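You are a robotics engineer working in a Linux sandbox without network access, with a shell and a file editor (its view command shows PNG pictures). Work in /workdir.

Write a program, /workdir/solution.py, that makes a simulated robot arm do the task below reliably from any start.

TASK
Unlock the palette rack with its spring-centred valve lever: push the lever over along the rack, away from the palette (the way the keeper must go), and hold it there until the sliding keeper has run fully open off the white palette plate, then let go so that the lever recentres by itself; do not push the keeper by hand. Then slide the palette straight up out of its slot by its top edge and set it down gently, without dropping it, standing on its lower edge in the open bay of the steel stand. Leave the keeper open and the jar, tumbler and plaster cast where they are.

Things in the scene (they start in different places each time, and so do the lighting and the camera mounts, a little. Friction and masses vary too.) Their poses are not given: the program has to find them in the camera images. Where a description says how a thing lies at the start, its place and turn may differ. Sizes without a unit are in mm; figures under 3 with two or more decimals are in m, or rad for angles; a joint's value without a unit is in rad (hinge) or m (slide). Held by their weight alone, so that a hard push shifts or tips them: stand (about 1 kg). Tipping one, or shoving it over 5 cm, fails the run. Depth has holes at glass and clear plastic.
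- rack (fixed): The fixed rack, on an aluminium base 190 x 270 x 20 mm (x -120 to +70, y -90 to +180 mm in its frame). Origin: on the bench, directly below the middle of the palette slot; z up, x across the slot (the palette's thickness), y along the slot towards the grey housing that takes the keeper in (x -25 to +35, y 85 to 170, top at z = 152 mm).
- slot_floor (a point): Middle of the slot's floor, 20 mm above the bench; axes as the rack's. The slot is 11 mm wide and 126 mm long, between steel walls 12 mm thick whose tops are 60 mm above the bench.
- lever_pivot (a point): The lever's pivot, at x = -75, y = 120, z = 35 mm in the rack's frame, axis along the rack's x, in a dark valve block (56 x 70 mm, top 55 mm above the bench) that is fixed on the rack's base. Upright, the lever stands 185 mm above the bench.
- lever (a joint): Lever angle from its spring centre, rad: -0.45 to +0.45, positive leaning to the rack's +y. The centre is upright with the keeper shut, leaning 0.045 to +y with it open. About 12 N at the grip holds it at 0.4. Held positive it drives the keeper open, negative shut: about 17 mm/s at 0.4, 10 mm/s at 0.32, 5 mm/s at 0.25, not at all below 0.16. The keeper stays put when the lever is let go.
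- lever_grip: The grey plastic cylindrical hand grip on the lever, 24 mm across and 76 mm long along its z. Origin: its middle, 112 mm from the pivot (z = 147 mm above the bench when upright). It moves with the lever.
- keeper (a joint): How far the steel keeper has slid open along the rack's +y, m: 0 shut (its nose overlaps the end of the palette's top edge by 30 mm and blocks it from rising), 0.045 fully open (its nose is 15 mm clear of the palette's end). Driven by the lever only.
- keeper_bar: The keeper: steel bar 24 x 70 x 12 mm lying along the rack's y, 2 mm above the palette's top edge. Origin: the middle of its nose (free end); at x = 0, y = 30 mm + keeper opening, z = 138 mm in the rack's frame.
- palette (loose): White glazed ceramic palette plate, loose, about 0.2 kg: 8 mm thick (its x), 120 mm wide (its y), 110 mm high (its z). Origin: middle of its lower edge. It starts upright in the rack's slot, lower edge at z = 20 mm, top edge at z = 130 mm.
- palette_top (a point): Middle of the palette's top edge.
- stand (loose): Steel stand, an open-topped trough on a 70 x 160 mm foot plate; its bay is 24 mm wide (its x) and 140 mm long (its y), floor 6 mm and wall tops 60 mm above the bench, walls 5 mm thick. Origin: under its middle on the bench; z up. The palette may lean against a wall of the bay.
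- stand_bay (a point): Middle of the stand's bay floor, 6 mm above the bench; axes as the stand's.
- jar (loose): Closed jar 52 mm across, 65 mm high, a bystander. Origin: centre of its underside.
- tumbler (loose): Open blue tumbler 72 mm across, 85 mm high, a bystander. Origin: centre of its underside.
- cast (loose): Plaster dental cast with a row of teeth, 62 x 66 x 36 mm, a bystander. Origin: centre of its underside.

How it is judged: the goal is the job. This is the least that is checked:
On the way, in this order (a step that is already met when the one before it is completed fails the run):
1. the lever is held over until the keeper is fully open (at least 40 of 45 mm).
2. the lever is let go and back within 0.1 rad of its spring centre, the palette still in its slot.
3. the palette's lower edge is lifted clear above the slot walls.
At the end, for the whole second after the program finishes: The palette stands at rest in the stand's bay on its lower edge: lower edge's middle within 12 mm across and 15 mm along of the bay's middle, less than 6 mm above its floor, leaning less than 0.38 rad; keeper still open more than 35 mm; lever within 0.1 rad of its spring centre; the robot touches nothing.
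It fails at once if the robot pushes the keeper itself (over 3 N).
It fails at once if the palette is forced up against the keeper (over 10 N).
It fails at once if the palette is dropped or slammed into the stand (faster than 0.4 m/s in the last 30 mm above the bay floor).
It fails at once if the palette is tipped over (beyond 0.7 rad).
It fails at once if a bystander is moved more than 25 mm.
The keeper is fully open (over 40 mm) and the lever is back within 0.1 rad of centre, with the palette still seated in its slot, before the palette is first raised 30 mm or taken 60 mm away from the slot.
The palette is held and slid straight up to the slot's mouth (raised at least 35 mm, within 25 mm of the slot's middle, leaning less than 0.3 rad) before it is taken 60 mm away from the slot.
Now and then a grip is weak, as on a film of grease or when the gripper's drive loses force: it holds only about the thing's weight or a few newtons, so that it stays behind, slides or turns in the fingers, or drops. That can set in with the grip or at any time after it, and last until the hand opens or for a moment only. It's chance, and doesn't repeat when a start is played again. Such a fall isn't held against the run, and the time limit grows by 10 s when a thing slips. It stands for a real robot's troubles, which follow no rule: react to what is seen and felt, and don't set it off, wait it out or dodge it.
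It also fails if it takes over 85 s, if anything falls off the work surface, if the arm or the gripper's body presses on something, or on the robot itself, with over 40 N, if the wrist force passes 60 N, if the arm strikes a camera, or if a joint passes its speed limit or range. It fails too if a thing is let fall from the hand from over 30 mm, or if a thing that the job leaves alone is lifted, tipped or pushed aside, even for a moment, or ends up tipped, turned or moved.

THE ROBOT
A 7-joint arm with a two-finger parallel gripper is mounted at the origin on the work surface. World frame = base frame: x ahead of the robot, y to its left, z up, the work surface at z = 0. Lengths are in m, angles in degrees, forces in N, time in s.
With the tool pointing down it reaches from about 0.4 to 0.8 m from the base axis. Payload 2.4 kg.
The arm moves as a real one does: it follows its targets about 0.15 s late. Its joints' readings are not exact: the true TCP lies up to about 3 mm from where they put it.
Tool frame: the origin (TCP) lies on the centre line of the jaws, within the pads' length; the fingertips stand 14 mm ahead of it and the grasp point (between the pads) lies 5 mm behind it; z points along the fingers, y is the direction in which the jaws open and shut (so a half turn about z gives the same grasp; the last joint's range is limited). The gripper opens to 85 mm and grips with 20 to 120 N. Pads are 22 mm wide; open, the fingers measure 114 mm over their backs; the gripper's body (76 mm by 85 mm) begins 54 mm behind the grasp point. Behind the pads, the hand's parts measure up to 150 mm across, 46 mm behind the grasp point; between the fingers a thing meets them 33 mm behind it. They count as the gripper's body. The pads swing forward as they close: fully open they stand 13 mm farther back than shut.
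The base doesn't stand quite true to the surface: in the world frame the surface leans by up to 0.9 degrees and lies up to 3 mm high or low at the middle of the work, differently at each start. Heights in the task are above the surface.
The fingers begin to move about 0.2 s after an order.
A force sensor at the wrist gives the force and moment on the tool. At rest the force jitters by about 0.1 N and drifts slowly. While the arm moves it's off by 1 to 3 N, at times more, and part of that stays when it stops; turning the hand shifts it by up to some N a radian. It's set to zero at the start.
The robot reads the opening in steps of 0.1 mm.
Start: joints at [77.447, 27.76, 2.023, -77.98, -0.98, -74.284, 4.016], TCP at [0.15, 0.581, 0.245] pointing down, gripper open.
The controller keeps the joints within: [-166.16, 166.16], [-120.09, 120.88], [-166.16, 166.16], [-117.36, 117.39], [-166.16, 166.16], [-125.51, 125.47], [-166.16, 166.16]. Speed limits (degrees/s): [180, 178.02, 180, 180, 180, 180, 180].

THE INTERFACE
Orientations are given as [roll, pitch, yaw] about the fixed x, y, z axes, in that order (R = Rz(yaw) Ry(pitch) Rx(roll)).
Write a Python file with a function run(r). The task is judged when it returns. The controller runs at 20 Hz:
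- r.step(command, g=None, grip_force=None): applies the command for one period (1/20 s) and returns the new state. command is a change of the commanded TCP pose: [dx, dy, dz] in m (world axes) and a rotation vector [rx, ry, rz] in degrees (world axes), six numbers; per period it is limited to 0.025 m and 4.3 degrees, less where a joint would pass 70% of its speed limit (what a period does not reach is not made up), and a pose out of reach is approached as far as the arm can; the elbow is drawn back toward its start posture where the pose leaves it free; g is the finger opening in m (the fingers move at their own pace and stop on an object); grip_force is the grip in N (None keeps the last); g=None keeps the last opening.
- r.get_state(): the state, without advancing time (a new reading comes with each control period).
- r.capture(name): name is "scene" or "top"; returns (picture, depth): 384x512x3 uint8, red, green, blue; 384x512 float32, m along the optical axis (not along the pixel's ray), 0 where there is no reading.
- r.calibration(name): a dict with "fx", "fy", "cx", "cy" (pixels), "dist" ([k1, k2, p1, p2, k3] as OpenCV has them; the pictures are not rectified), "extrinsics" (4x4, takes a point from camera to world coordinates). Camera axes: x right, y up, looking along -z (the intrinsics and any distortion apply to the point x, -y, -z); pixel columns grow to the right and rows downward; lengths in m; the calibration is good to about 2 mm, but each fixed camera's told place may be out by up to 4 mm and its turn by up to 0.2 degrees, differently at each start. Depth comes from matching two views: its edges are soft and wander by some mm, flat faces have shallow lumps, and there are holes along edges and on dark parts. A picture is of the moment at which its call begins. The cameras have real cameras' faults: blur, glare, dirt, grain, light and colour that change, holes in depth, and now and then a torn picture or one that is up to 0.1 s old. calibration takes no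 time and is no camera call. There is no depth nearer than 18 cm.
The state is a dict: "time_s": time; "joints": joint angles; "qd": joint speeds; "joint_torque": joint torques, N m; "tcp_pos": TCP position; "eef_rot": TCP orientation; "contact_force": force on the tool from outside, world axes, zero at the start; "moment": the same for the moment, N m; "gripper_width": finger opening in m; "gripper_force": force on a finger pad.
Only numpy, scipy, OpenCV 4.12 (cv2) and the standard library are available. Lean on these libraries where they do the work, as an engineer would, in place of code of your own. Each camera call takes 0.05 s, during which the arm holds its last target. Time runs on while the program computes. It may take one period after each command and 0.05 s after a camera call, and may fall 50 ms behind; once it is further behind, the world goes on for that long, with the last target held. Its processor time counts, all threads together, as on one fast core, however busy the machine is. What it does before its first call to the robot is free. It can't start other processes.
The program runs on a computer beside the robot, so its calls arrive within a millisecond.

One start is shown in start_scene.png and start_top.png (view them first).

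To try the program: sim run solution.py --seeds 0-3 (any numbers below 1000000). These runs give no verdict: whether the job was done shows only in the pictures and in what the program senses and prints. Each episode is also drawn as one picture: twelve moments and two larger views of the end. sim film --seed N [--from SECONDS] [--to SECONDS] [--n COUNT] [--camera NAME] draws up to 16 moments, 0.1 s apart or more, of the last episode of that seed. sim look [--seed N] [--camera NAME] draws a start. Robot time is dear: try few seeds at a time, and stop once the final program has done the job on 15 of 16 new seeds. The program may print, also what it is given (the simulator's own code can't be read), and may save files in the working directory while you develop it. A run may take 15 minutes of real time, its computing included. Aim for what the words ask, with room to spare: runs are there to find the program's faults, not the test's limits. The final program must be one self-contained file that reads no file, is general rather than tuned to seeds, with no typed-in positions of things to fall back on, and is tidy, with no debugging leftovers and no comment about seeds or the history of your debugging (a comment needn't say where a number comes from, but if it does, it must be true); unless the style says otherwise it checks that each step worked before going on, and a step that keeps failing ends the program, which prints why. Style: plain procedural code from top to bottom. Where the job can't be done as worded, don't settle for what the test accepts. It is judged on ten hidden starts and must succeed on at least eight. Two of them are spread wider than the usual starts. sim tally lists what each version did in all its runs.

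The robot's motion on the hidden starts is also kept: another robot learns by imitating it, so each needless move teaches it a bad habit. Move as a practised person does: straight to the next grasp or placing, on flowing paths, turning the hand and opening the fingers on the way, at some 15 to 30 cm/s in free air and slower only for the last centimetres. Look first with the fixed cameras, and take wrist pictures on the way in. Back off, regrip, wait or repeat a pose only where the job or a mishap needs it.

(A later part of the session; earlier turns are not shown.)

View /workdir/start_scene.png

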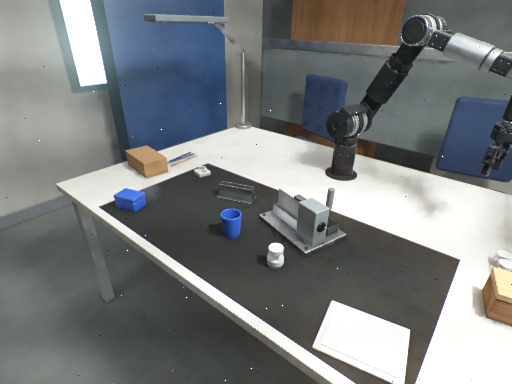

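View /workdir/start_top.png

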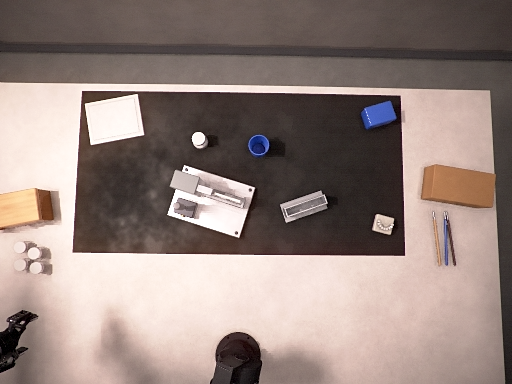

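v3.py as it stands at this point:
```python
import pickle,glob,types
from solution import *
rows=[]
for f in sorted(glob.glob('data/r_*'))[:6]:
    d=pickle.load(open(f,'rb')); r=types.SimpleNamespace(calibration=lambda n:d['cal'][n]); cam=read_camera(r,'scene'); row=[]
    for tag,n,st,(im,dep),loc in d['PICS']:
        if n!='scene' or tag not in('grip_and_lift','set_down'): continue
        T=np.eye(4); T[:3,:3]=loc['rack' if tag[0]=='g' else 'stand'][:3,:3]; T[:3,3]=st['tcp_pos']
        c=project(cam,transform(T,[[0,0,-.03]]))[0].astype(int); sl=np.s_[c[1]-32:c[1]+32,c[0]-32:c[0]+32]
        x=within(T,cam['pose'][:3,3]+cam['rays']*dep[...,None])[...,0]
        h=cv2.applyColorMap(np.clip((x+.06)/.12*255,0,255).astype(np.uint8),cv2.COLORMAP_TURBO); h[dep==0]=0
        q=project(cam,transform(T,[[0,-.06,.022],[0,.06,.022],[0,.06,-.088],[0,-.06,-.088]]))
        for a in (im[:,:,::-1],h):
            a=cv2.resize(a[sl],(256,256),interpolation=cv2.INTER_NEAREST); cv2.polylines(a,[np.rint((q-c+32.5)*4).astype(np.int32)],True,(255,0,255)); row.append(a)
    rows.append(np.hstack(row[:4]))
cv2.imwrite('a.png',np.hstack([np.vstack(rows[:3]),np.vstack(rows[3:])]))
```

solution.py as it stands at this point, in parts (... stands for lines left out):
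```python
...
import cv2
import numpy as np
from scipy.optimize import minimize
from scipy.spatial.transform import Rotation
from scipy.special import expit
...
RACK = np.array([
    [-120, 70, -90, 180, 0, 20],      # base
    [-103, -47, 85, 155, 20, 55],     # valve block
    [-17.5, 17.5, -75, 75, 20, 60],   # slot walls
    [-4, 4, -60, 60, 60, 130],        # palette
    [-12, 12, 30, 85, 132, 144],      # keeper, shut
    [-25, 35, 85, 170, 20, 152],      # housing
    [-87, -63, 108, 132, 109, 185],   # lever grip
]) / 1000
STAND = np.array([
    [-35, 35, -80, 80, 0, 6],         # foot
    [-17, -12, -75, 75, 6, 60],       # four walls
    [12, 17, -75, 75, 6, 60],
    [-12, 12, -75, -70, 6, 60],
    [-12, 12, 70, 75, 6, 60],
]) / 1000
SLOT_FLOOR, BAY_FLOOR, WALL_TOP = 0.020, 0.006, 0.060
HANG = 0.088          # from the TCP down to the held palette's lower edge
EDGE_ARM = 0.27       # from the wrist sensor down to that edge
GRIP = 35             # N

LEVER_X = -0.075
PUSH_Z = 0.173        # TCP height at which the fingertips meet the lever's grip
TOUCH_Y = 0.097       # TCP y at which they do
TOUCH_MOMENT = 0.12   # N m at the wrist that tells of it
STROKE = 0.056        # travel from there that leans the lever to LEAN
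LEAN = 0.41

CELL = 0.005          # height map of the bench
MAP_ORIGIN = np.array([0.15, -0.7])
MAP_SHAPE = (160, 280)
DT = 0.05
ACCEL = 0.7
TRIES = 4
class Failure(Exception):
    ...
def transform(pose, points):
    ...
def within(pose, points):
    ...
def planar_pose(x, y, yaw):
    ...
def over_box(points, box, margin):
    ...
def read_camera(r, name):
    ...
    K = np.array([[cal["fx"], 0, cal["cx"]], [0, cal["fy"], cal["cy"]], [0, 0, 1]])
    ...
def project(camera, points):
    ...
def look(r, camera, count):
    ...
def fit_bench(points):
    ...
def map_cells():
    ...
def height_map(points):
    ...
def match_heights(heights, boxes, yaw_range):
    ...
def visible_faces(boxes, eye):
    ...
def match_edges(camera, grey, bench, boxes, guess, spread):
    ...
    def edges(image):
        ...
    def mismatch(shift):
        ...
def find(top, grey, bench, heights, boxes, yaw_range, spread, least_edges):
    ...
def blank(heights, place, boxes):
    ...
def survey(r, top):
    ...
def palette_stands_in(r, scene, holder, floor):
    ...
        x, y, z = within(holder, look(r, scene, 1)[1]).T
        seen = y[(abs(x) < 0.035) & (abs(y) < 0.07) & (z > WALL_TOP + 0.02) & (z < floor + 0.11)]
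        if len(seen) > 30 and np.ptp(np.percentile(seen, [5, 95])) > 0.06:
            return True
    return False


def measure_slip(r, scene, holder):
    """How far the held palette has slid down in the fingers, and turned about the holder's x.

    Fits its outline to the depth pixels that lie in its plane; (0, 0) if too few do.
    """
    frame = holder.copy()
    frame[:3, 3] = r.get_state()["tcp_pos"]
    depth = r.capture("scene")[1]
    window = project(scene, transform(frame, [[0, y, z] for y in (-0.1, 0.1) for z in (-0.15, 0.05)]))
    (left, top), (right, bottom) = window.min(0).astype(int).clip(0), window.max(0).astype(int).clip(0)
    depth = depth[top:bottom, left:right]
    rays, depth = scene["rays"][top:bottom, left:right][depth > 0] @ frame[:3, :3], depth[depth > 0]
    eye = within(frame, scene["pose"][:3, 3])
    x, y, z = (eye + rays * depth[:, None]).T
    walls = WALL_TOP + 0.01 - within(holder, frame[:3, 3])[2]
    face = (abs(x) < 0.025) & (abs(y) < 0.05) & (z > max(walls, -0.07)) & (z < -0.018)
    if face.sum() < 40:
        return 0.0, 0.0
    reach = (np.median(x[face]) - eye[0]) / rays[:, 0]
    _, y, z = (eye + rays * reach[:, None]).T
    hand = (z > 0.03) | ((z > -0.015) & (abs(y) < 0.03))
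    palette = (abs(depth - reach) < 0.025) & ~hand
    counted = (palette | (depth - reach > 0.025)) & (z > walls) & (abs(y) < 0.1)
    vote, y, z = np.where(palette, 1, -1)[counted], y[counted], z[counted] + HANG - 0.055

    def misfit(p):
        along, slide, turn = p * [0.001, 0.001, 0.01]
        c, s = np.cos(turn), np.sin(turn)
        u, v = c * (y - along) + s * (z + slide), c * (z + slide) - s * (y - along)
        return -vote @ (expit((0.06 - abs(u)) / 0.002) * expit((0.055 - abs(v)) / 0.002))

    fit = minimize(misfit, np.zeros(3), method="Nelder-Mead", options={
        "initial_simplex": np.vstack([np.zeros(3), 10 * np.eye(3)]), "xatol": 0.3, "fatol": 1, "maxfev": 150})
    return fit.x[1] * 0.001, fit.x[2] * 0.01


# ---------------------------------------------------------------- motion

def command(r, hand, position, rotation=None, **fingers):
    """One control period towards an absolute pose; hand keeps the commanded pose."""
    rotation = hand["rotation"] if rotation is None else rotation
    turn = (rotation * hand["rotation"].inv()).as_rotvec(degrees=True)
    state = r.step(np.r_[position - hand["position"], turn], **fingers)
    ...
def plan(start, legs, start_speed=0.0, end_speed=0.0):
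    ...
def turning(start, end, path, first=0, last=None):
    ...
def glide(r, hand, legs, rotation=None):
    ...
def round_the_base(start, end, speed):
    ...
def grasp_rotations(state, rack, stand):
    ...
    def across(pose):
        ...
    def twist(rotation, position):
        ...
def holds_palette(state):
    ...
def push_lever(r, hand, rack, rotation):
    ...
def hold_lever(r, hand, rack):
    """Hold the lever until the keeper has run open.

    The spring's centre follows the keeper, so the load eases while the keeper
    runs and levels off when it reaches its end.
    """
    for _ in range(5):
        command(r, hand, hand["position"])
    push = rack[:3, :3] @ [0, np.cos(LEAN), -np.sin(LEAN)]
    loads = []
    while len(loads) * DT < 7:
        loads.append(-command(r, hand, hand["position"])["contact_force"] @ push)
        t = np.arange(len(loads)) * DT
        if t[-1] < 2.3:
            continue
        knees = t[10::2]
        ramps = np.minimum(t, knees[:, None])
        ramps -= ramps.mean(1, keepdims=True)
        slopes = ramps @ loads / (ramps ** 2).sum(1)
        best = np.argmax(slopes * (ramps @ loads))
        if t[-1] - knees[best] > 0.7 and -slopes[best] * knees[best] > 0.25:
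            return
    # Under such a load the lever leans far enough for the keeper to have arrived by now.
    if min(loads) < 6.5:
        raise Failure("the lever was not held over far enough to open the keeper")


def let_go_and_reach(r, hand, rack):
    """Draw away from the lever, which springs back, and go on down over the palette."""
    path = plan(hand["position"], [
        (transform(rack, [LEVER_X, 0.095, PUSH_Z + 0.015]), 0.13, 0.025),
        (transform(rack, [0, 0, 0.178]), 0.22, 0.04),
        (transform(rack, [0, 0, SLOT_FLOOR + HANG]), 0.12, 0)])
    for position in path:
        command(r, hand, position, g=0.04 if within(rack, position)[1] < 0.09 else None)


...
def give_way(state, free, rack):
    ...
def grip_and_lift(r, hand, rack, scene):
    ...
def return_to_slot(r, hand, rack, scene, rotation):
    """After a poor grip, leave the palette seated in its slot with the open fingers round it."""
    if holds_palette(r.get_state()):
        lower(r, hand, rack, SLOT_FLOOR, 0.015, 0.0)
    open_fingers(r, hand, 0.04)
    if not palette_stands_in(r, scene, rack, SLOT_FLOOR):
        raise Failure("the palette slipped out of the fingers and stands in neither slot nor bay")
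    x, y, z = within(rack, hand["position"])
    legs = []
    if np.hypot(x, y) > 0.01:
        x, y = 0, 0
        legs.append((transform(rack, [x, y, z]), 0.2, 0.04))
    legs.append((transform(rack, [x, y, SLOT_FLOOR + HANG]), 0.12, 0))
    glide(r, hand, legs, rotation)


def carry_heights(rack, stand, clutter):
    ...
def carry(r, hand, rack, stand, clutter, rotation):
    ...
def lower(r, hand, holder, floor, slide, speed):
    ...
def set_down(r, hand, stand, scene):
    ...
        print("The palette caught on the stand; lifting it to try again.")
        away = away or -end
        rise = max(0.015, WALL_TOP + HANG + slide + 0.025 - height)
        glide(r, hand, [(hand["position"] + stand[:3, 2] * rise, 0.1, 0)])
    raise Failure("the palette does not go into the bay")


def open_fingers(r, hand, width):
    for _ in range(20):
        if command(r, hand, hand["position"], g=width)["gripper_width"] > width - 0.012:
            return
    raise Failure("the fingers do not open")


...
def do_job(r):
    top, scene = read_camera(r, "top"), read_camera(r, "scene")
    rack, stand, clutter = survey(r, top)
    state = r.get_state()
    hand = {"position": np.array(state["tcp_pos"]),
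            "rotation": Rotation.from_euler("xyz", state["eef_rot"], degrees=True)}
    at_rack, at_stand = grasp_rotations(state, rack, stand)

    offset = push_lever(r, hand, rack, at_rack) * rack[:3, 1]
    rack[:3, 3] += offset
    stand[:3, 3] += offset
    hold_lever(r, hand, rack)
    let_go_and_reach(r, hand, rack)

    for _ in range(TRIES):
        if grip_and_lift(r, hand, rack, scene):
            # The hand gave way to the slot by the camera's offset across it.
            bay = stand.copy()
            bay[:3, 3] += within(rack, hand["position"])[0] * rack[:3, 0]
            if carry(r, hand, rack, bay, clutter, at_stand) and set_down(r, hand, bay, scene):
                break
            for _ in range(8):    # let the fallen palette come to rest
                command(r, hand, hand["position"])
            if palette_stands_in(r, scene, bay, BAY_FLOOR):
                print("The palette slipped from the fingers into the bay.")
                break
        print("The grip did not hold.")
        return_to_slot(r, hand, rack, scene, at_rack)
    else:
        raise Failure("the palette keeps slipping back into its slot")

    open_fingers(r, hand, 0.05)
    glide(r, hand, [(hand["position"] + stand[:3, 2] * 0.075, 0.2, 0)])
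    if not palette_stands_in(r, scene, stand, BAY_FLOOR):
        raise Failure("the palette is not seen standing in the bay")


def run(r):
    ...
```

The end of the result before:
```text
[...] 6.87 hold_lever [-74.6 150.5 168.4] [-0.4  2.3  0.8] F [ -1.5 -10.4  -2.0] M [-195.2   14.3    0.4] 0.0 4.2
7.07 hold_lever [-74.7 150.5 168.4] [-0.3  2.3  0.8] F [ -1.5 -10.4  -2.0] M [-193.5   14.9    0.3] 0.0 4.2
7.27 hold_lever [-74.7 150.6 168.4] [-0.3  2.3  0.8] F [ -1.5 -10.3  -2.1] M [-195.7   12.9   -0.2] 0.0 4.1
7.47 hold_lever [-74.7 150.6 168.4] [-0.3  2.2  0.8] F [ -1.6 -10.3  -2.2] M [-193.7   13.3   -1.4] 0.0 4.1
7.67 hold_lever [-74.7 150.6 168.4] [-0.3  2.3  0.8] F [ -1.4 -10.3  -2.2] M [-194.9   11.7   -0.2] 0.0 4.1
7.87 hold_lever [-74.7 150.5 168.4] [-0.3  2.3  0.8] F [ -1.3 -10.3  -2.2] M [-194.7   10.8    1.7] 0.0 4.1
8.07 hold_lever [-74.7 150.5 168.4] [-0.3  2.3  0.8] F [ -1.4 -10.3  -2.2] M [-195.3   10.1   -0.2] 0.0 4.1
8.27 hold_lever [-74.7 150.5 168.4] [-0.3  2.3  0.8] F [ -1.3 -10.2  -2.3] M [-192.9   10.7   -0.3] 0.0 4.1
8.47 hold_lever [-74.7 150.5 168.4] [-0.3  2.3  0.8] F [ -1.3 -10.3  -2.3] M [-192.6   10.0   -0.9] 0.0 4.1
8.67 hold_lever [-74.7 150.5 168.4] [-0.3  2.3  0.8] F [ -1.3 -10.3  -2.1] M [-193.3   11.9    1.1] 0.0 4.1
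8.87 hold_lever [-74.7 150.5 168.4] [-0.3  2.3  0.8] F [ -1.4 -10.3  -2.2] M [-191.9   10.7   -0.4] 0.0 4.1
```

```bash
cd /workdir; python - <<'E'
s=open('solution.py').read()
def rep(a,b):
    global s
    assert s.count(a)==1,a; s=s.replace(a,b)
rep('GRIP = 35             # N\n','GRIP = 35             # N\nOPENING = 0.048       # of the fingers round the palette\n')
rep('g=0.04 if','g=OPENING if')
rep('open_fingers(r, hand, 0.04)','open_fingers(r, hand)'); rep('open_fingers(r, hand, 0.05)','open_fingers(r, hand)')
rep('def open_fingers(r, hand, width)','def open_fingers(r, hand)')
rep('g=width)["gripper_width"] > width - 0.012','g=OPENING)["gripper_width"] > OPENING - 0.01')
rep('def measure_slip','''def lever_leans(r, scene, rack):
    """Whether the scene camera sees the top of the lever still leaning over."""
    x, y, z = within(rack, look(r, scene, 1)[1]).T
    seen = y[(abs(x - LEVER_X) < 0.025) & (abs(y - 0.15) < 0.06) & (abs(z - 0.172) < 0.022)]
    return len(seen) > 8 and np.median(seen) > 0.155


def measure_slip''')
rep('''    let_go_and_reach(r, hand, rack)

''','''    let_go_and_reach(r, hand, rack)
    if all(lever_leans(r, scene, rack) for _ in range(TRIES)):
        raise Failure("the lever has not sprung back")

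''')
open('solution.py','w').write(s)
E
python - <<'E'
import pickle,glob,types
from solution import *
def m(cam,c,R):
    x,y,z=within(R,look(types.SimpleNamespace(capture=lambda n:c),cam,1)[1]).T
    seen = y[(abs(x - LEVER_X) < 0.025) & (abs(y - 0.15) < 0.06) & (abs(z - 0.172) < 0.022)]; return '%d:%.0f'%(len(seen),np.median(seen)*1e3)
for f in glob.glob('data/r_*')+glob.glob('old/r_*')+glob.glob('data/e_*'):
    d=pickle.load(open(f,'rb')); cam=read_camera(types.SimpleNamespace(calibration=lambda n:d['cal'][n]),'scene')
    if '/e_' in f: print('\nheld over',m(cam,d['PICS'][3][3],d['R']))
    else: print(m(cam,[p for p in d['PICS'] if p[1]=='scene'][0][3],d['R']),end=' ')
E
sim run solution.py --seeds 1000-1015 | grep -v -e printed -e drawn | sed 's/(forces.*limit)//'
```

```text
68:129 58:134 72:131 55:126 29:135 32:128 67:128 42:122 50:124 32:123 15:121 49:121 33:128 48:124 50:126 30:122 43:126 44:135 17:120 80:124 21:129 52:133 
held over 45:154

held over 98:154
seed 1000: ran (20.58 s, 0.88 s of it while the program computed)
  peaks : {'wrist_N': 11.91, 'joint_speed': 0.25}
    Done: the palette stands in the bay.
seed 1001: ran (19.96 s, 0.91 s of it while the program computed)
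  peaks : {'wrist_N': 14.77, 'joint_speed': 0.38}
    The palette has turned in the fingers; levelling it.
    The palette caught on the stand; lifting it to try again.
    The palette has turned in the fingers; levelling it.
    Done: the palette stands in the bay.
seed 1002: ran (19.43 s, 0.93 s of it while the program computed)
  peaks : {'wrist_N': 11.43, 'joint_speed': 0.26}
    Done: the palette stands in the bay.
seed 1003: ran (21.62 s, 0.87 s of it while the program computed)
  peaks : {'wrist_N': 11.82, 'joint_speed': 0.28}
    Done: the palette stands in the bay.
seed 1004: ran (17.95 s, 0.95 s of it while the program computed)
  peaks : {'wrist_N': 11.0, 'joint_speed': 0.24}
    Done: the palette stands in the bay.
seed 1005: ran (17.74 s, 0.89 s of it while the program computed)
  peaks : {'wrist_N': 11.05, 'joint_speed': 0.25}
    Done: the palette stands in the bay.
seed 1006: ran (19.38 s, 0.88 s of it while the program computed)
  peaks : {'wrist_N': 14.45, 'joint_speed': 0.24}
    Done: the palette stands in the bay.
seed 1007: ran (19.24 s, 0.89 s of it while the program computed)
  peaks : {'wrist_N': 18.48, 'joint_speed': 0.24}
    Done: the palette stands in the bay.
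seed 1008: ran (19.55 s, 0.9 s of it while the program computed)
  peaks : {'wrist_N': 15.96, 'joint_speed': 0.35}
    Done: the palette stands in the bay.
seed 1009: ran (17.32 s, 0.87 s of it while the program computed)
  peaks : {'wrist_N': 11.19, 'joint_speed': 0.22}
    Done: the palette stands in the bay.
seed 1010: ran (19.29 s, 0.89 s of it while the program computed)
  peaks : {'wrist_N': 17.64, 'joint_speed': 0.32}
    Done: the palette stands in the bay.
seed 1011: ran (19.61 s, 0.91 s of it while the program computed)
  peaks : {'wrist_N': 14.88, 'joint_speed': 0.23}
    Done: the palette stands in the bay.
seed 1012: ran (17.48 s, 0.88 s of it while the program computed)
  peaks : {'wrist_N': 17.86, 'joint_speed': 0.3}
    Done: the palette stands in the bay.
seed 1013: ran (17.73 s, 0.83 s of it while the program computed)
  peaks : {'wrist_N': 11.85, 'joint_speed': 0.27}
    Done: the palette stands in the bay.
seed 1014: ran (20.77 s, 0.87 s of it while the program computed)
  peaks : {'wrist_N': 11.65, 'joint_speed': 0.3}
    Done: the palette stands in the bay.
seed 1015: ran (19.26 s, 0.86 s of it while the program computed)
  peaks : {'wrist_N': 12.51, 'joint_speed': 0.22}
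    Done: the palette stands in the bay.
16 run
```

```bash
cd /workdir; sed -i 's/np.median(seen) > 0.155/np.median(seen) > 0.146/' solution.py; mv data/r_* old; cat solution.py wrap.py > dev.py; sim run dev.py --seeds 1001,1003,1014 | grep -v -e printed -e drawn;  cat > v3.py <<'E'
import pickle,glob,types
from solution import *
row=[]
for f in sorted(glob.glob('data/r_*')):
    d=pickle.load(open(f,'rb')); r=types.SimpleNamespace(calibration=lambda n:d['cal'][n]); cam=read_camera(r,'scene')
    for tag,n,st,(im,dep),loc in d['PICS']:
        if n!='scene' or tag!='set_down': continue
        T=np.eye(4); T[:3,:3]=loc['stand'][:3,:3]; T[:3,3]=st['tcp_pos']
        e=within(T,cam['pose'][:3,3]); print(f,'graze',np.degrees(np.arcsin(abs(e[0])/np.linalg.norm(e))))
        c=project(cam,transform(T,[[0,0,-.03]]))[0].astype(int); sl=np.s_[c[1]-32:c[1]+32,c[0]-32:c[0]+32]
        x=within(T,cam['pose'][:3,3]+cam['rays']*dep[...,None])[...,0]
        h=cv2.applyColorMap(np.clip((x+.06)/.12*255,0,255).astype(np.uint8),cv2.COLORMAP_TURBO); h[dep==0]=0
        q=project(cam,transform(T,[[0,-.06,.022],[0,.06,.022],[0,.06,-.088],[0,-.06,-.088]])); col=[]
        for a in (im[:,:,::-1],h):
            a=cv2.resize(a[sl],(384,384),interpolation=cv2.INTER_NEAREST); cv2.polylines(a,[np.rint((q-c+32.5)*6).astype(np.int32)],True,(255,0,255)); col.append(a)
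        row.append(np.vstack(col))
cv2.imwrite('a.png',np.hstack(row))
E
python v3.py
```

View /workdir/a.png

```text
seed 1001: ran (18.11 s, 0.91 s of it while the program computed)
  peaks (forces smoothed over 0.04 s; joint_speed as a share of its limit): {'wrist_N': 16.19, 'joint_speed': 0.3}
    slip 3 -0.00; slip 2 0.02; Done: the palette stands in the bay.
    /workdir/data/r_556_102.pkl
    keeper still for 1.15 s; push_lever 4.0 hold_lever 3.0 let_go_and_reach 1.7 grip_and_lift 1.3 carry 2.1 set_down 2.3 open_fingers 0.5 glide 0.7
    dy 5.7 dx 0.0 seat 94.7 grip 36..38 j4 -105 j7 -105..4
seed 1003: ran (17.3 s, 0.85 s of it while the program computed)
  peaks (forces smoothed over 0.04 s; joint_speed as a share of its limit): {'wrist_N': 11.9, 'joint_speed': 0.28}
    slip -6 0.01; slip -8 0.02; Done: the palette stands in the bay.
    /workdir/data/r_521_152.pkl
    keeper still for 1.20 s; push_lever 3.6 hold_lever 2.9 let_go_and_reach 1.7 grip_and_lift 1.3 carry 1.7 set_down 2.5 open_fingers 0.5 glide 0.7
    dy -0.9 dx -1.1 seat 93.8 grip 36..38 j4 -101 j7 -99..4
seed 1014: ran (20.49 s, 0.89 s of it while the program computed)
  peaks (forces smoothed over 0.04 s; joint_speed as a share of its limit): {'wrist_N': 11.77, 'joint_speed': 0.3}
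    slip 1 -0.04; slip -1 -0.02; Done: the palette stands in the bay.
    /workdir/data/r_552_-301.pkl
    keeper still for 1.15 s; push_lever 5.1 hold_lever 2.7 let_go_and_reach 1.7 grip_and_lift 1.3 carry 3.4 set_down 2.6 open_fingers 0.5 glide 0.7
    dy -1.1 dx -0.5 seat 92.2 grip 37..39 j4 -105 j7 -139..4
3 run
data/r_521_152.pkl graze 46.64205904500231
data/r_552_-301.pkl graze 60.02463678022574
data/r_556_102.pkl graze 30.379215134229497
```

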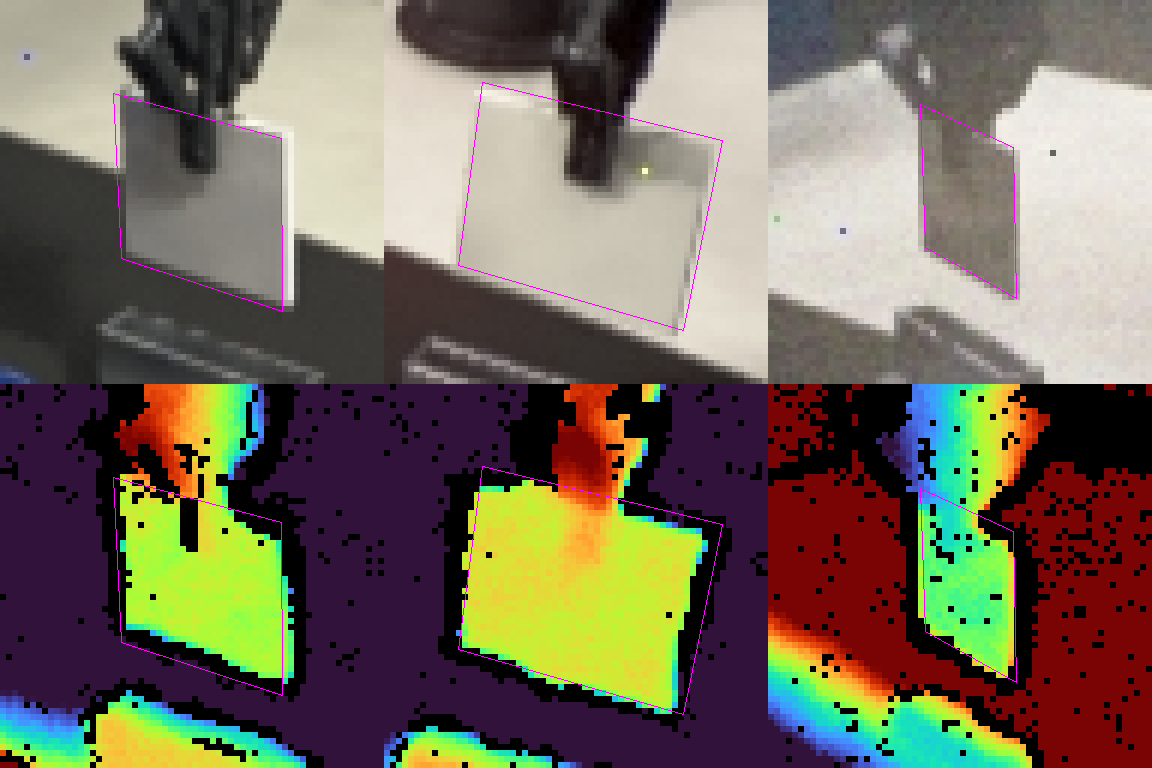

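```bash
cd /workdir; cat > t3.py <<'E'
import pickle,glob,types
import solution
from solution import *
src=open('solution.py').read()
F=glob.glob('data/r_*')+glob.glob('old/r_*'); DD=[pickle.load(open(f,'rb')) for f in F]
def variant(w):
    s=src.replace('''    rays, depth = scene["rays"][top:bottom, left:right][depth > 0] @ frame[:3, :3], depth[depth > 0]''','''    rays, depth = scene["rays"][top:bottom, left:right].reshape(-1,3) @ frame[:3, :3], depth.ravel()''')
    s=s.replace('(palette | (depth - reach > 0.025))','(palette | (depth - reach > 0.025)|((depth==0)&~hand))').replace('np.where(palette, 1, -1)','np.where(palette, 1, np.where(depth>0,-1,%f))'%-w)
    g={}; exec(s,g); return g['measure_slip']
for w in (0,.3,.6,1):
    ms=variant(w); o={'g':[],'s':[]}
    for d in DD:
        cam=d.setdefault('cam',None) or read_camera(types.SimpleNamespace(calibration=lambda n:d['cal'][n]),'scene'); d['cam']=cam
        if any(abs(s['eef_rot'][1])>3 or abs(s['eef_rot'][0])<177 for s in d['LOG']): continue
        for tag,n,st,c,loc in d['PICS']:
            if tag in('grip_and_lift','set_down') and (tag[0]=='g' or st['tcp_pos'][2]>.16):
                o[tag[0]].append(ms(types.SimpleNamespace(capture=lambda n:c,get_state=lambda:st),cam,loc['rack' if tag[0]=='g' else 'stand']))
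    for k,a in o.items():
        a=np.array(a)*[1e3,1]; print(w,k,len(a),a.mean(0).round(3),a.std(0).round(3),a.min(0).round(2),a.max(0).round(2))
for d in DD:
    H=[s for s in d['LOG'] if s['tag']=='hold_lever'][5:][:47]; push=d['R'][:3,:3]@[0,np.cos(.41),-np.sin(.41)]
    a=np.array([-s['contact_force']@push for s in H]); b=np.array([s['gripper_force'] for s in H]); out=[]
    for loads in(a,b,a+2.5*b):
        t=np.arange(len(loads))*DT; knees=t[10::2]; ramps=np.minimum(t,knees[:,None]); ramps-=ramps.mean(1,keepdims=True)
        sl=ramps@loads/(ramps**2).sum(1); i=np.argmax(sl*(ramps@loads)); out.append('knee %.1f drop %.2f'%(knees[i],-sl[i]*knees[i]))
    print(*out,sep=' | ')
E
python t3.py; ls pics | grep 1001
```

```text
0 g 24 [-0.083 -0.023] [6.536 0.117] [-10.06  -0.45] [22.12  0.11]
0 s 26 [0.257 0.002] [5.171 0.046] [-9.8 -0.1] [9.85 0.08]
0.3 g 24 [ 3.006 -0.015] [6.826 0.113] [-8.75 -0.45] [25.14  0.09]
0.3 s 26 [-1.197  0.005] [5.724 0.046] [-10.9   -0.13] [9.98 0.09]
0.6 g 24 [5.349 0.019] [8.423 0.046] [-7.21 -0.06] [37.4  0.1]
0.6 s 26 [-1.844  0.009] [6.058 0.049] [-12.51  -0.15] [10.12  0.09]
1 g 24 [6.725 0.022] [8.416 0.047] [-6.39 -0.07] [38.61  0.1 ]
1 s 26 [-2.414  0.015] [6.31  0.052] [-13.54  -0.16] [10.56  0.1 ]
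knee 2.0 drop 0.50 | knee 1.9 drop 0.27 | knee 1.9 drop 1.16
knee 1.7 drop 0.48 | knee 1.4 drop 0.24 | knee 1.5 drop 1.08
knee 1.8 drop 0.26 | knee 1.7 drop 0.25 | knee 1.7 drop 0.90
knee 1.5 drop 0.44 | knee 1.5 drop 0.23 | knee 1.5 drop 1.03
knee 1.1 drop 0.49 | knee 1.2 drop 0.24 | knee 1.2 drop 1.07
knee 1.3 drop 0.48 | knee 1.4 drop 0.28 | knee 1.4 drop 1.16
knee 1.7 drop 0.56 | knee 1.5 drop 0.25 | knee 1.6 drop 1.18
knee 1.4 drop 0.59 | knee 1.4 drop 0.29 | knee 1.4 drop 1.33
knee 1.1 drop 0.40 | knee 1.2 drop 0.20 | knee 1.1 drop 0.91
knee 1.1 drop 0.44 | knee 1.2 drop 0.25 | knee 1.2 drop 1.07
knee 1.8 drop 0.41 | knee 1.8 drop 0.33 | knee 1.8 drop 1.22
knee 1.1 drop 0.55 | knee 1.3 drop 0.24 | knee 1.2 drop 1.15
knee 1.3 drop 0.55 | knee 1.3 drop 0.27 | knee 1.3 drop 1.22
knee 2.3 drop 0.27 | knee 2.3 drop 0.17 | knee 2.3 drop 0.69
knee 1.5 drop 0.59 | knee 1.5 drop 0.30 | knee 1.5 drop 1.35
knee 1.6 drop 0.50 | knee 1.9 drop 0.33 | knee 1.7 drop 1.30
knee 1.2 drop 0.41 | knee 1.3 drop 0.25 | knee 1.3 drop 1.04
knee 1.7 drop 0.57 | knee 1.3 drop 0.28 | knee 1.5 drop 1.26
knee 1.4 drop 0.59 | knee 1.6 drop 0.20 | knee 1.5 drop 1.07
knee 1.0 drop 0.40 | knee 1.2 drop 0.20 | knee 1.1 drop 0.89
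knee 1.6 drop 0.53 | knee 1.6 drop 0.28 | knee 1.6 drop 1.22
knee 1.9 drop 0.88 | knee 1.9 drop 0.37 | knee 1.9 drop 1.82
knee 1.7 drop 0.45 | knee 1.6 drop 0.27 | knee 1.6 drop 1.13
knee 2.2 drop 0.85 | knee 2.3 drop 0.34 | knee 2.2 drop 1.66
knee 1.0 drop 0.57 | knee 1.1 drop 0.26 | knee 1.1 drop 1.21
film_161_1001.png
film_164_1001.png
```

```bash
cd /workdir; python - <<'E'
s=open('solution.py').read()
def rep(a,b):
    global s
    assert s.count(a)==1,a; s=s.replace(a,b)
rep('def measure_slip(r, scene, holder):','def fit_held_palette(r, scene, holder):')
rep('''    return fit.x[1] * 0.001, fit.x[2] * 0.01
''','''    return fit.x[1] * 0.001, fit.x[2] * 0.01


def measure_slip(r, scene, holder):
    """The palette's slide and turn; a reading that would call for action is checked twice more."""
    slide, turn = fit_held_palette(r, scene, holder)
    if slide < 0.012 and (abs(turn) < 0.11 or not clear_of_walls(r, holder)):
        return slide, turn
    return np.median([(slide, turn)] + [fit_held_palette(r, scene, holder) for _ in range(2)], axis=0)
'''.replace(' and (abs(turn) < 0.11 or not clear_of_walls(r, holder))',' and abs(turn) < 0.15'))
rep('''        loads.append(-command(r, hand, hand["position"])["contact_force"] @ push)
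''','''        state = command(r, hand, hand["position"])
        loads.append((2.5 * state["gripper_force"] - state["contact_force"] @ push) / 2)
''')
rep('''    runs and levels off when it reaches its end.
''','''    runs and levels off when it reaches its end. Both the wrist and the pads
    feel the load, the pads at about 0.4 of its size.
''')
rep('knees[best] > 0.25','knees[best] > 0.22'); rep('len(loads) * DT < 7','len(loads) * DT < 6')
open('solution.py','w').write(s)
E
python -m pyflakes solution.py 2>&1 | head; sim run solution.py --seeds 2000-2015 | grep -v -e printed -e drawn | sed 's/(forces.*limit)//'; python -c "
import cv2,glob,numpy as np
F=sorted(glob.glob('pics/film_*_20[01][0-9].png'),key=lambda f:f[-8:])
T=[]
for f in F:
    a=cv2.imread(f)[675:]; T.append(np.hstack([cv2.resize(a[120:330,90:470],(475,262)),cv2.resize(a[150:320,730:1050],(493,262))]))
print(len(T)); cv2.imwrite('a.png',np.vstack([np.hstack(T[i:i+2]) for i in range(0,16,2)]))"
```

View /workdir/a.png

```text
seed 2000: ran (19.46 s, 0.86 s of it while the program computed)
  peaks : {'wrist_N': 12.43, 'joint_speed': 0.27}
    Done: the palette stands in the bay.
seed 2001: ran (19.48 s, 0.93 s of it while the program computed)
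  peaks : {'wrist_N': 16.44, 'joint_speed': 0.28}
    Done: the palette stands in the bay.
seed 2002: ran (20.03 s, 0.93 s of it while the program computed)
  peaks : {'wrist_N': 12.25, 'joint_speed': 0.24}
    Done: the palette stands in the bay.
seed 2003: ran (20.53 s, 0.93 s of it while the program computed)
  peaks : {'wrist_N': 11.66, 'joint_speed': 0.24}
    Done: the palette stands in the bay.
seed 2004: ran (18.8 s, 0.85 s of it while the program computed)
  peaks : {'wrist_N': 12.13, 'joint_speed': 0.3}
    Done: the palette stands in the bay.
seed 2005: ran (17.99 s, 0.89 s of it while the program computed)
  peaks : {'wrist_N': 16.71, 'joint_speed': 0.28}
    Done: the palette stands in the bay.
seed 2006: ran (18.31 s, 0.91 s of it while the program computed)
  peaks : {'wrist_N': 12.17, 'joint_speed': 0.21}
    Done: the palette stands in the bay.
seed 2007: ran (19.08 s, 0.88 s of it while the program computed)
  peaks : {'wrist_N': 18.88, 'joint_speed': 0.28}
    Done: the palette stands in the bay.
seed 2008: ran (19.57 s, 0.87 s of it while the program computed)
  peaks : {'wrist_N': 11.25, 'joint_speed': 0.21}
    Done: the palette stands in the bay.
seed 2009: ran (17.8 s, 0.85 s of it while the program computed)
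  peaks : {'wrist_N': 11.63, 'joint_speed': 0.26}
    Done: the palette stands in the bay.
seed 2010: ran (17.4 s, 0.85 s of it while the program computed)
  peaks : {'wrist_N': 10.97, 'joint_speed': 0.25}
    Done: the palette stands in the bay.
seed 2011: ran (18.84 s, 0.84 s of it while the program computed)
  peaks : {'wrist_N': 12.43, 'joint_speed': 0.26}
    Done: the palette stands in the bay.
seed 2012: ran (17.26 s, 0.91 s of it while the program computed)
  peaks : {'wrist_N': 10.05, 'joint_speed': 0.22}
    Done: the palette stands in the bay.
seed 2013: ran (19.41 s, 0.96 s of it while the program computed)
  peaks : {'wrist_N': 11.99, 'joint_speed': 0.31}
    Done: the palette stands in the bay.
seed 2014: ran (18.57 s, 0.87 s of it while the program computed)
  peaks : {'wrist_N': 11.2, 'joint_speed': 0.24}
    Done: the palette stands in the bay.
seed 2015: ran (18.94 s, 0.89 s of it while the program computed)
  peaks : {'wrist_N': 11.87, 'joint_speed': 0.31}
    Done: the palette stands in the bay.
16 run
16
```

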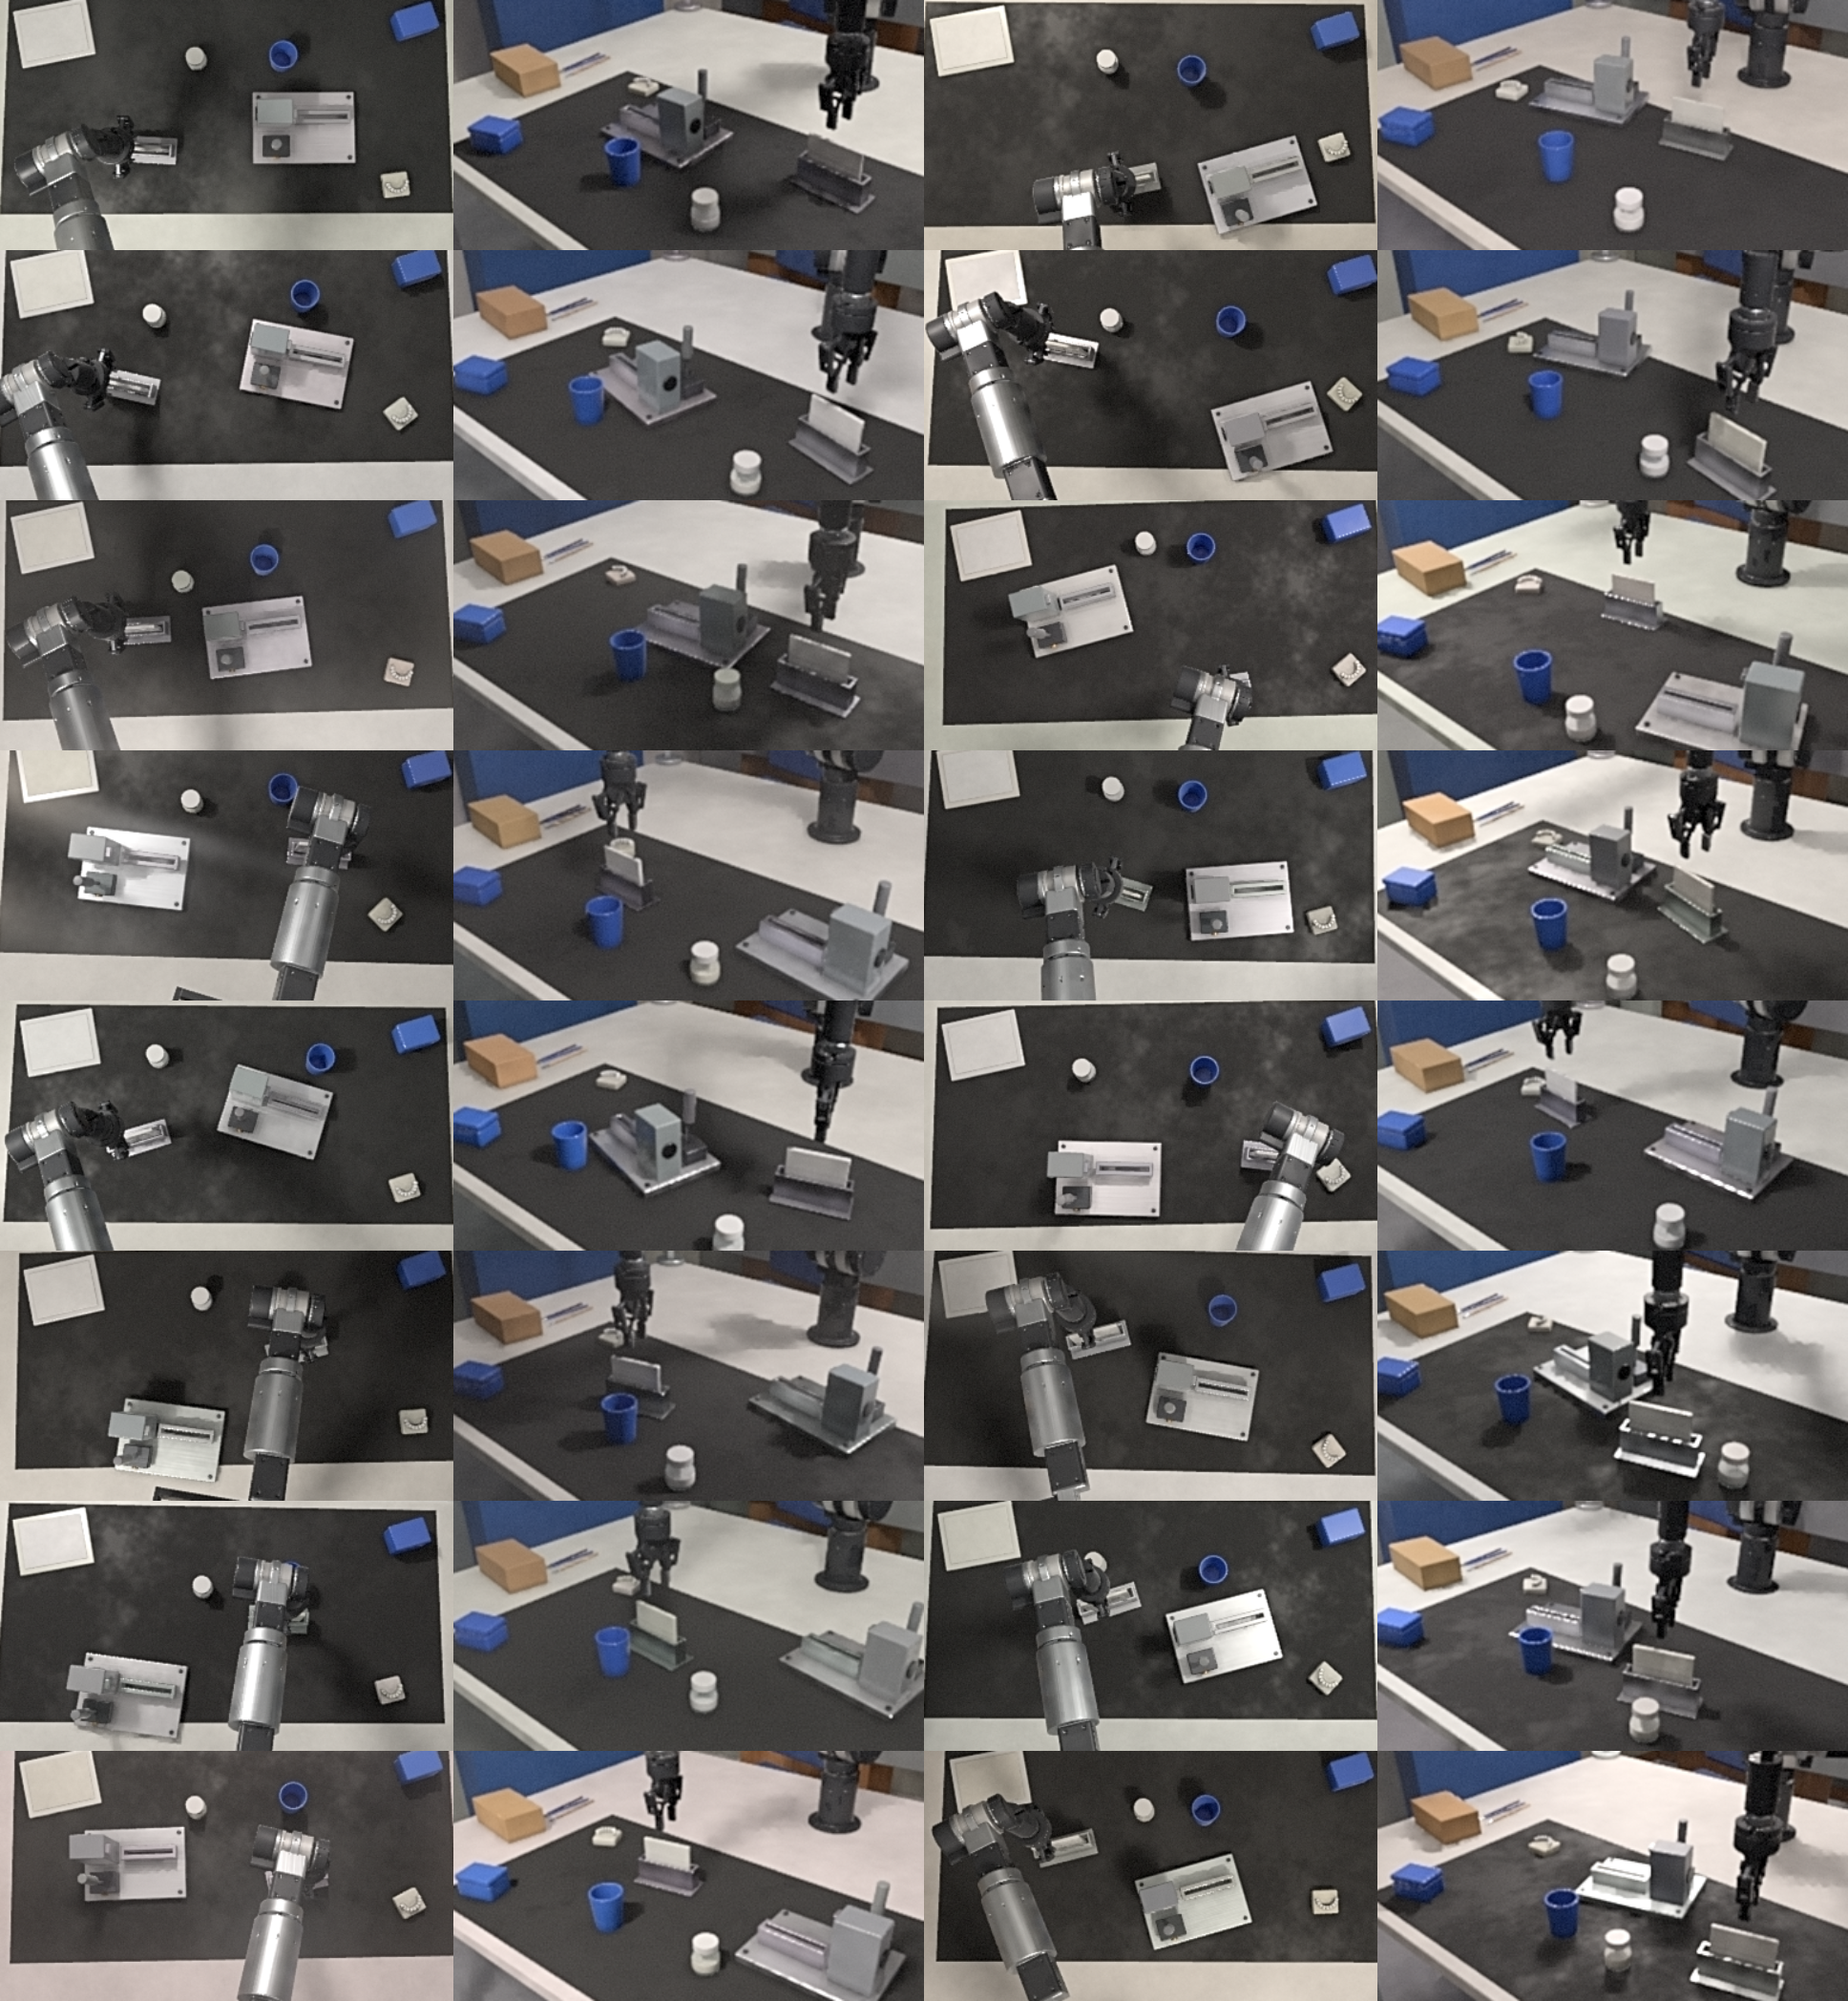

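```bash
cd /workdir; i=8; for m in stay slid; do (cat solution.py wrap.py; echo "MODE='$m'"; cat fault.py) > f_$m.py; sim run f_$m.py --seeds $i | grep -v -e printed -e '1 run' -e drawn| sed 's/(forces.*limit)//'; i=$((i+1)); done; sim tally solution.py; grep -n -i -e seed -e 'open(' -e pickle solution.py; mkdir -p dev; mv cap.py lib.py per.py mot.py exp.py t*.py v*.py l.py p.py f_*.py fault.py wrap.py dev.py a.png b.png all_*.png data old dev/; ls
```

```text
seed 8: ran (20.02 s, 0.88 s of it while the program computed)
  peaks : {'wrist_N': 12.59, 'joint_speed': 0.3}
    The grip did not hold.
    slip -2 -0.02; slip -4 0.06; Done: the palette stands in the bay.
    /workdir/data/r_475_159.pkl
    keeper still for 1.05 s; push_lever 3.6 hold_lever 2.9 let_go_and_reach 1.7 grip_and_lift 1.2 return_to_slot 1.0 grip_and_lift 1.3 carry 2.1 set_down 2.4 open_fingers 0.5 glide 0.7
    dy 2.8 dx 0.0 seat 93.8 grip 36..38 j4 -107 j7 -105..4
seed 9: ran (21.08 s, 0.83 s of it while the program computed)
  peaks : {'wrist_N': 12.72, 'joint_speed': 0.3}
    slip 24 -0.65; The grip did not hold.
    slip 2 0.02; slip 3 -0.00; Done: the palette stands in the bay.
    /workdir/data/r_557_-127.pkl
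    keeper still for 1.35 s; push_lever 4.5 hold_lever 2.6 let_go_and_reach 1.7 grip_and_lift 1.2 return_to_slot 1.1 grip_and_lift 1.5 carry 2.1 set_down 2.5 open_fingers 0.5 glide 0.7
    dy 2.5 dx -4.4 seat 94.1 grip 34..36 j4 -105 j7 -111..4
versions 1-14: 37 runs
version 15, f_across.py: 1 runs, on seeds 12; peak wrist force 25 N, highest fall 0 mm, largest shift of a thing to be left alone 0 mm
version 16, f_along.py: 1 runs, on seeds 13; peak wrist force 12 N, highest fall 0 mm, largest shift of a thing to be left alone 0 mm
version 17, f_late.py: 1 runs, on seeds 14; peak wrist force 12 N, highest fall 18 mm, largest shift of a thing to be left alone 0 mm
version 18, p.py: 48 runs, on seeds 100-147; peak wrist force 0 N, highest fall 0 mm, largest shift of a thing to be left alone 0 mm
version 19, p.py: 39 runs, on seeds 101,105-106,109-112,114,117,121,123-124,145-147,200-223; peak wrist force 0 N, highest fall 0 mm, largest shift of a thing to be left alone 0 mm
version 20, p.py: 10 runs, on seeds 101,110,112,123-124,144-145,207,216,223; peak wrist force 0 N, highest fall 0 mm, largest shift of a thing to be left alone 0 mm
version 21, dev.py: 8 runs, on seeds 107,110-112,124,205,209,215; peak wrist force 22 N, highest fall 0 mm, largest shift of a thing to be left alone 0 mm
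version 22, solution.py: 16 runs, on seeds 1000-1015; peak wrist force 18 N, highest fall 1 mm, largest shift of a thing to be left alone 0 mm
version 23, dev.py: 3 runs, on seeds 1001,1003,1014; peak wrist force 16 N, highest fall 0 mm, largest shift of a thing to be left alone 0 mm
version 24, solution.py as it stands: 16 runs, on seeds 2000-2015; peak wrist force 19 N, highest fall 0 mm, largest shift of a thing to be left alone 0 mm
version 25, f_stay.py: 1 runs, on seeds 8; peak wrist force 13 N, highest fall 0 mm, largest shift of a thing to be left alone 0 mm
version 26, f_slid.py: 1 runs, on seeds 9; peak wrist force 13 N, highest fall 0 mm, largest shift of a thing to be left alone 0 mm
dev
pics
solution.py
start_scene.png
start_top.png
```

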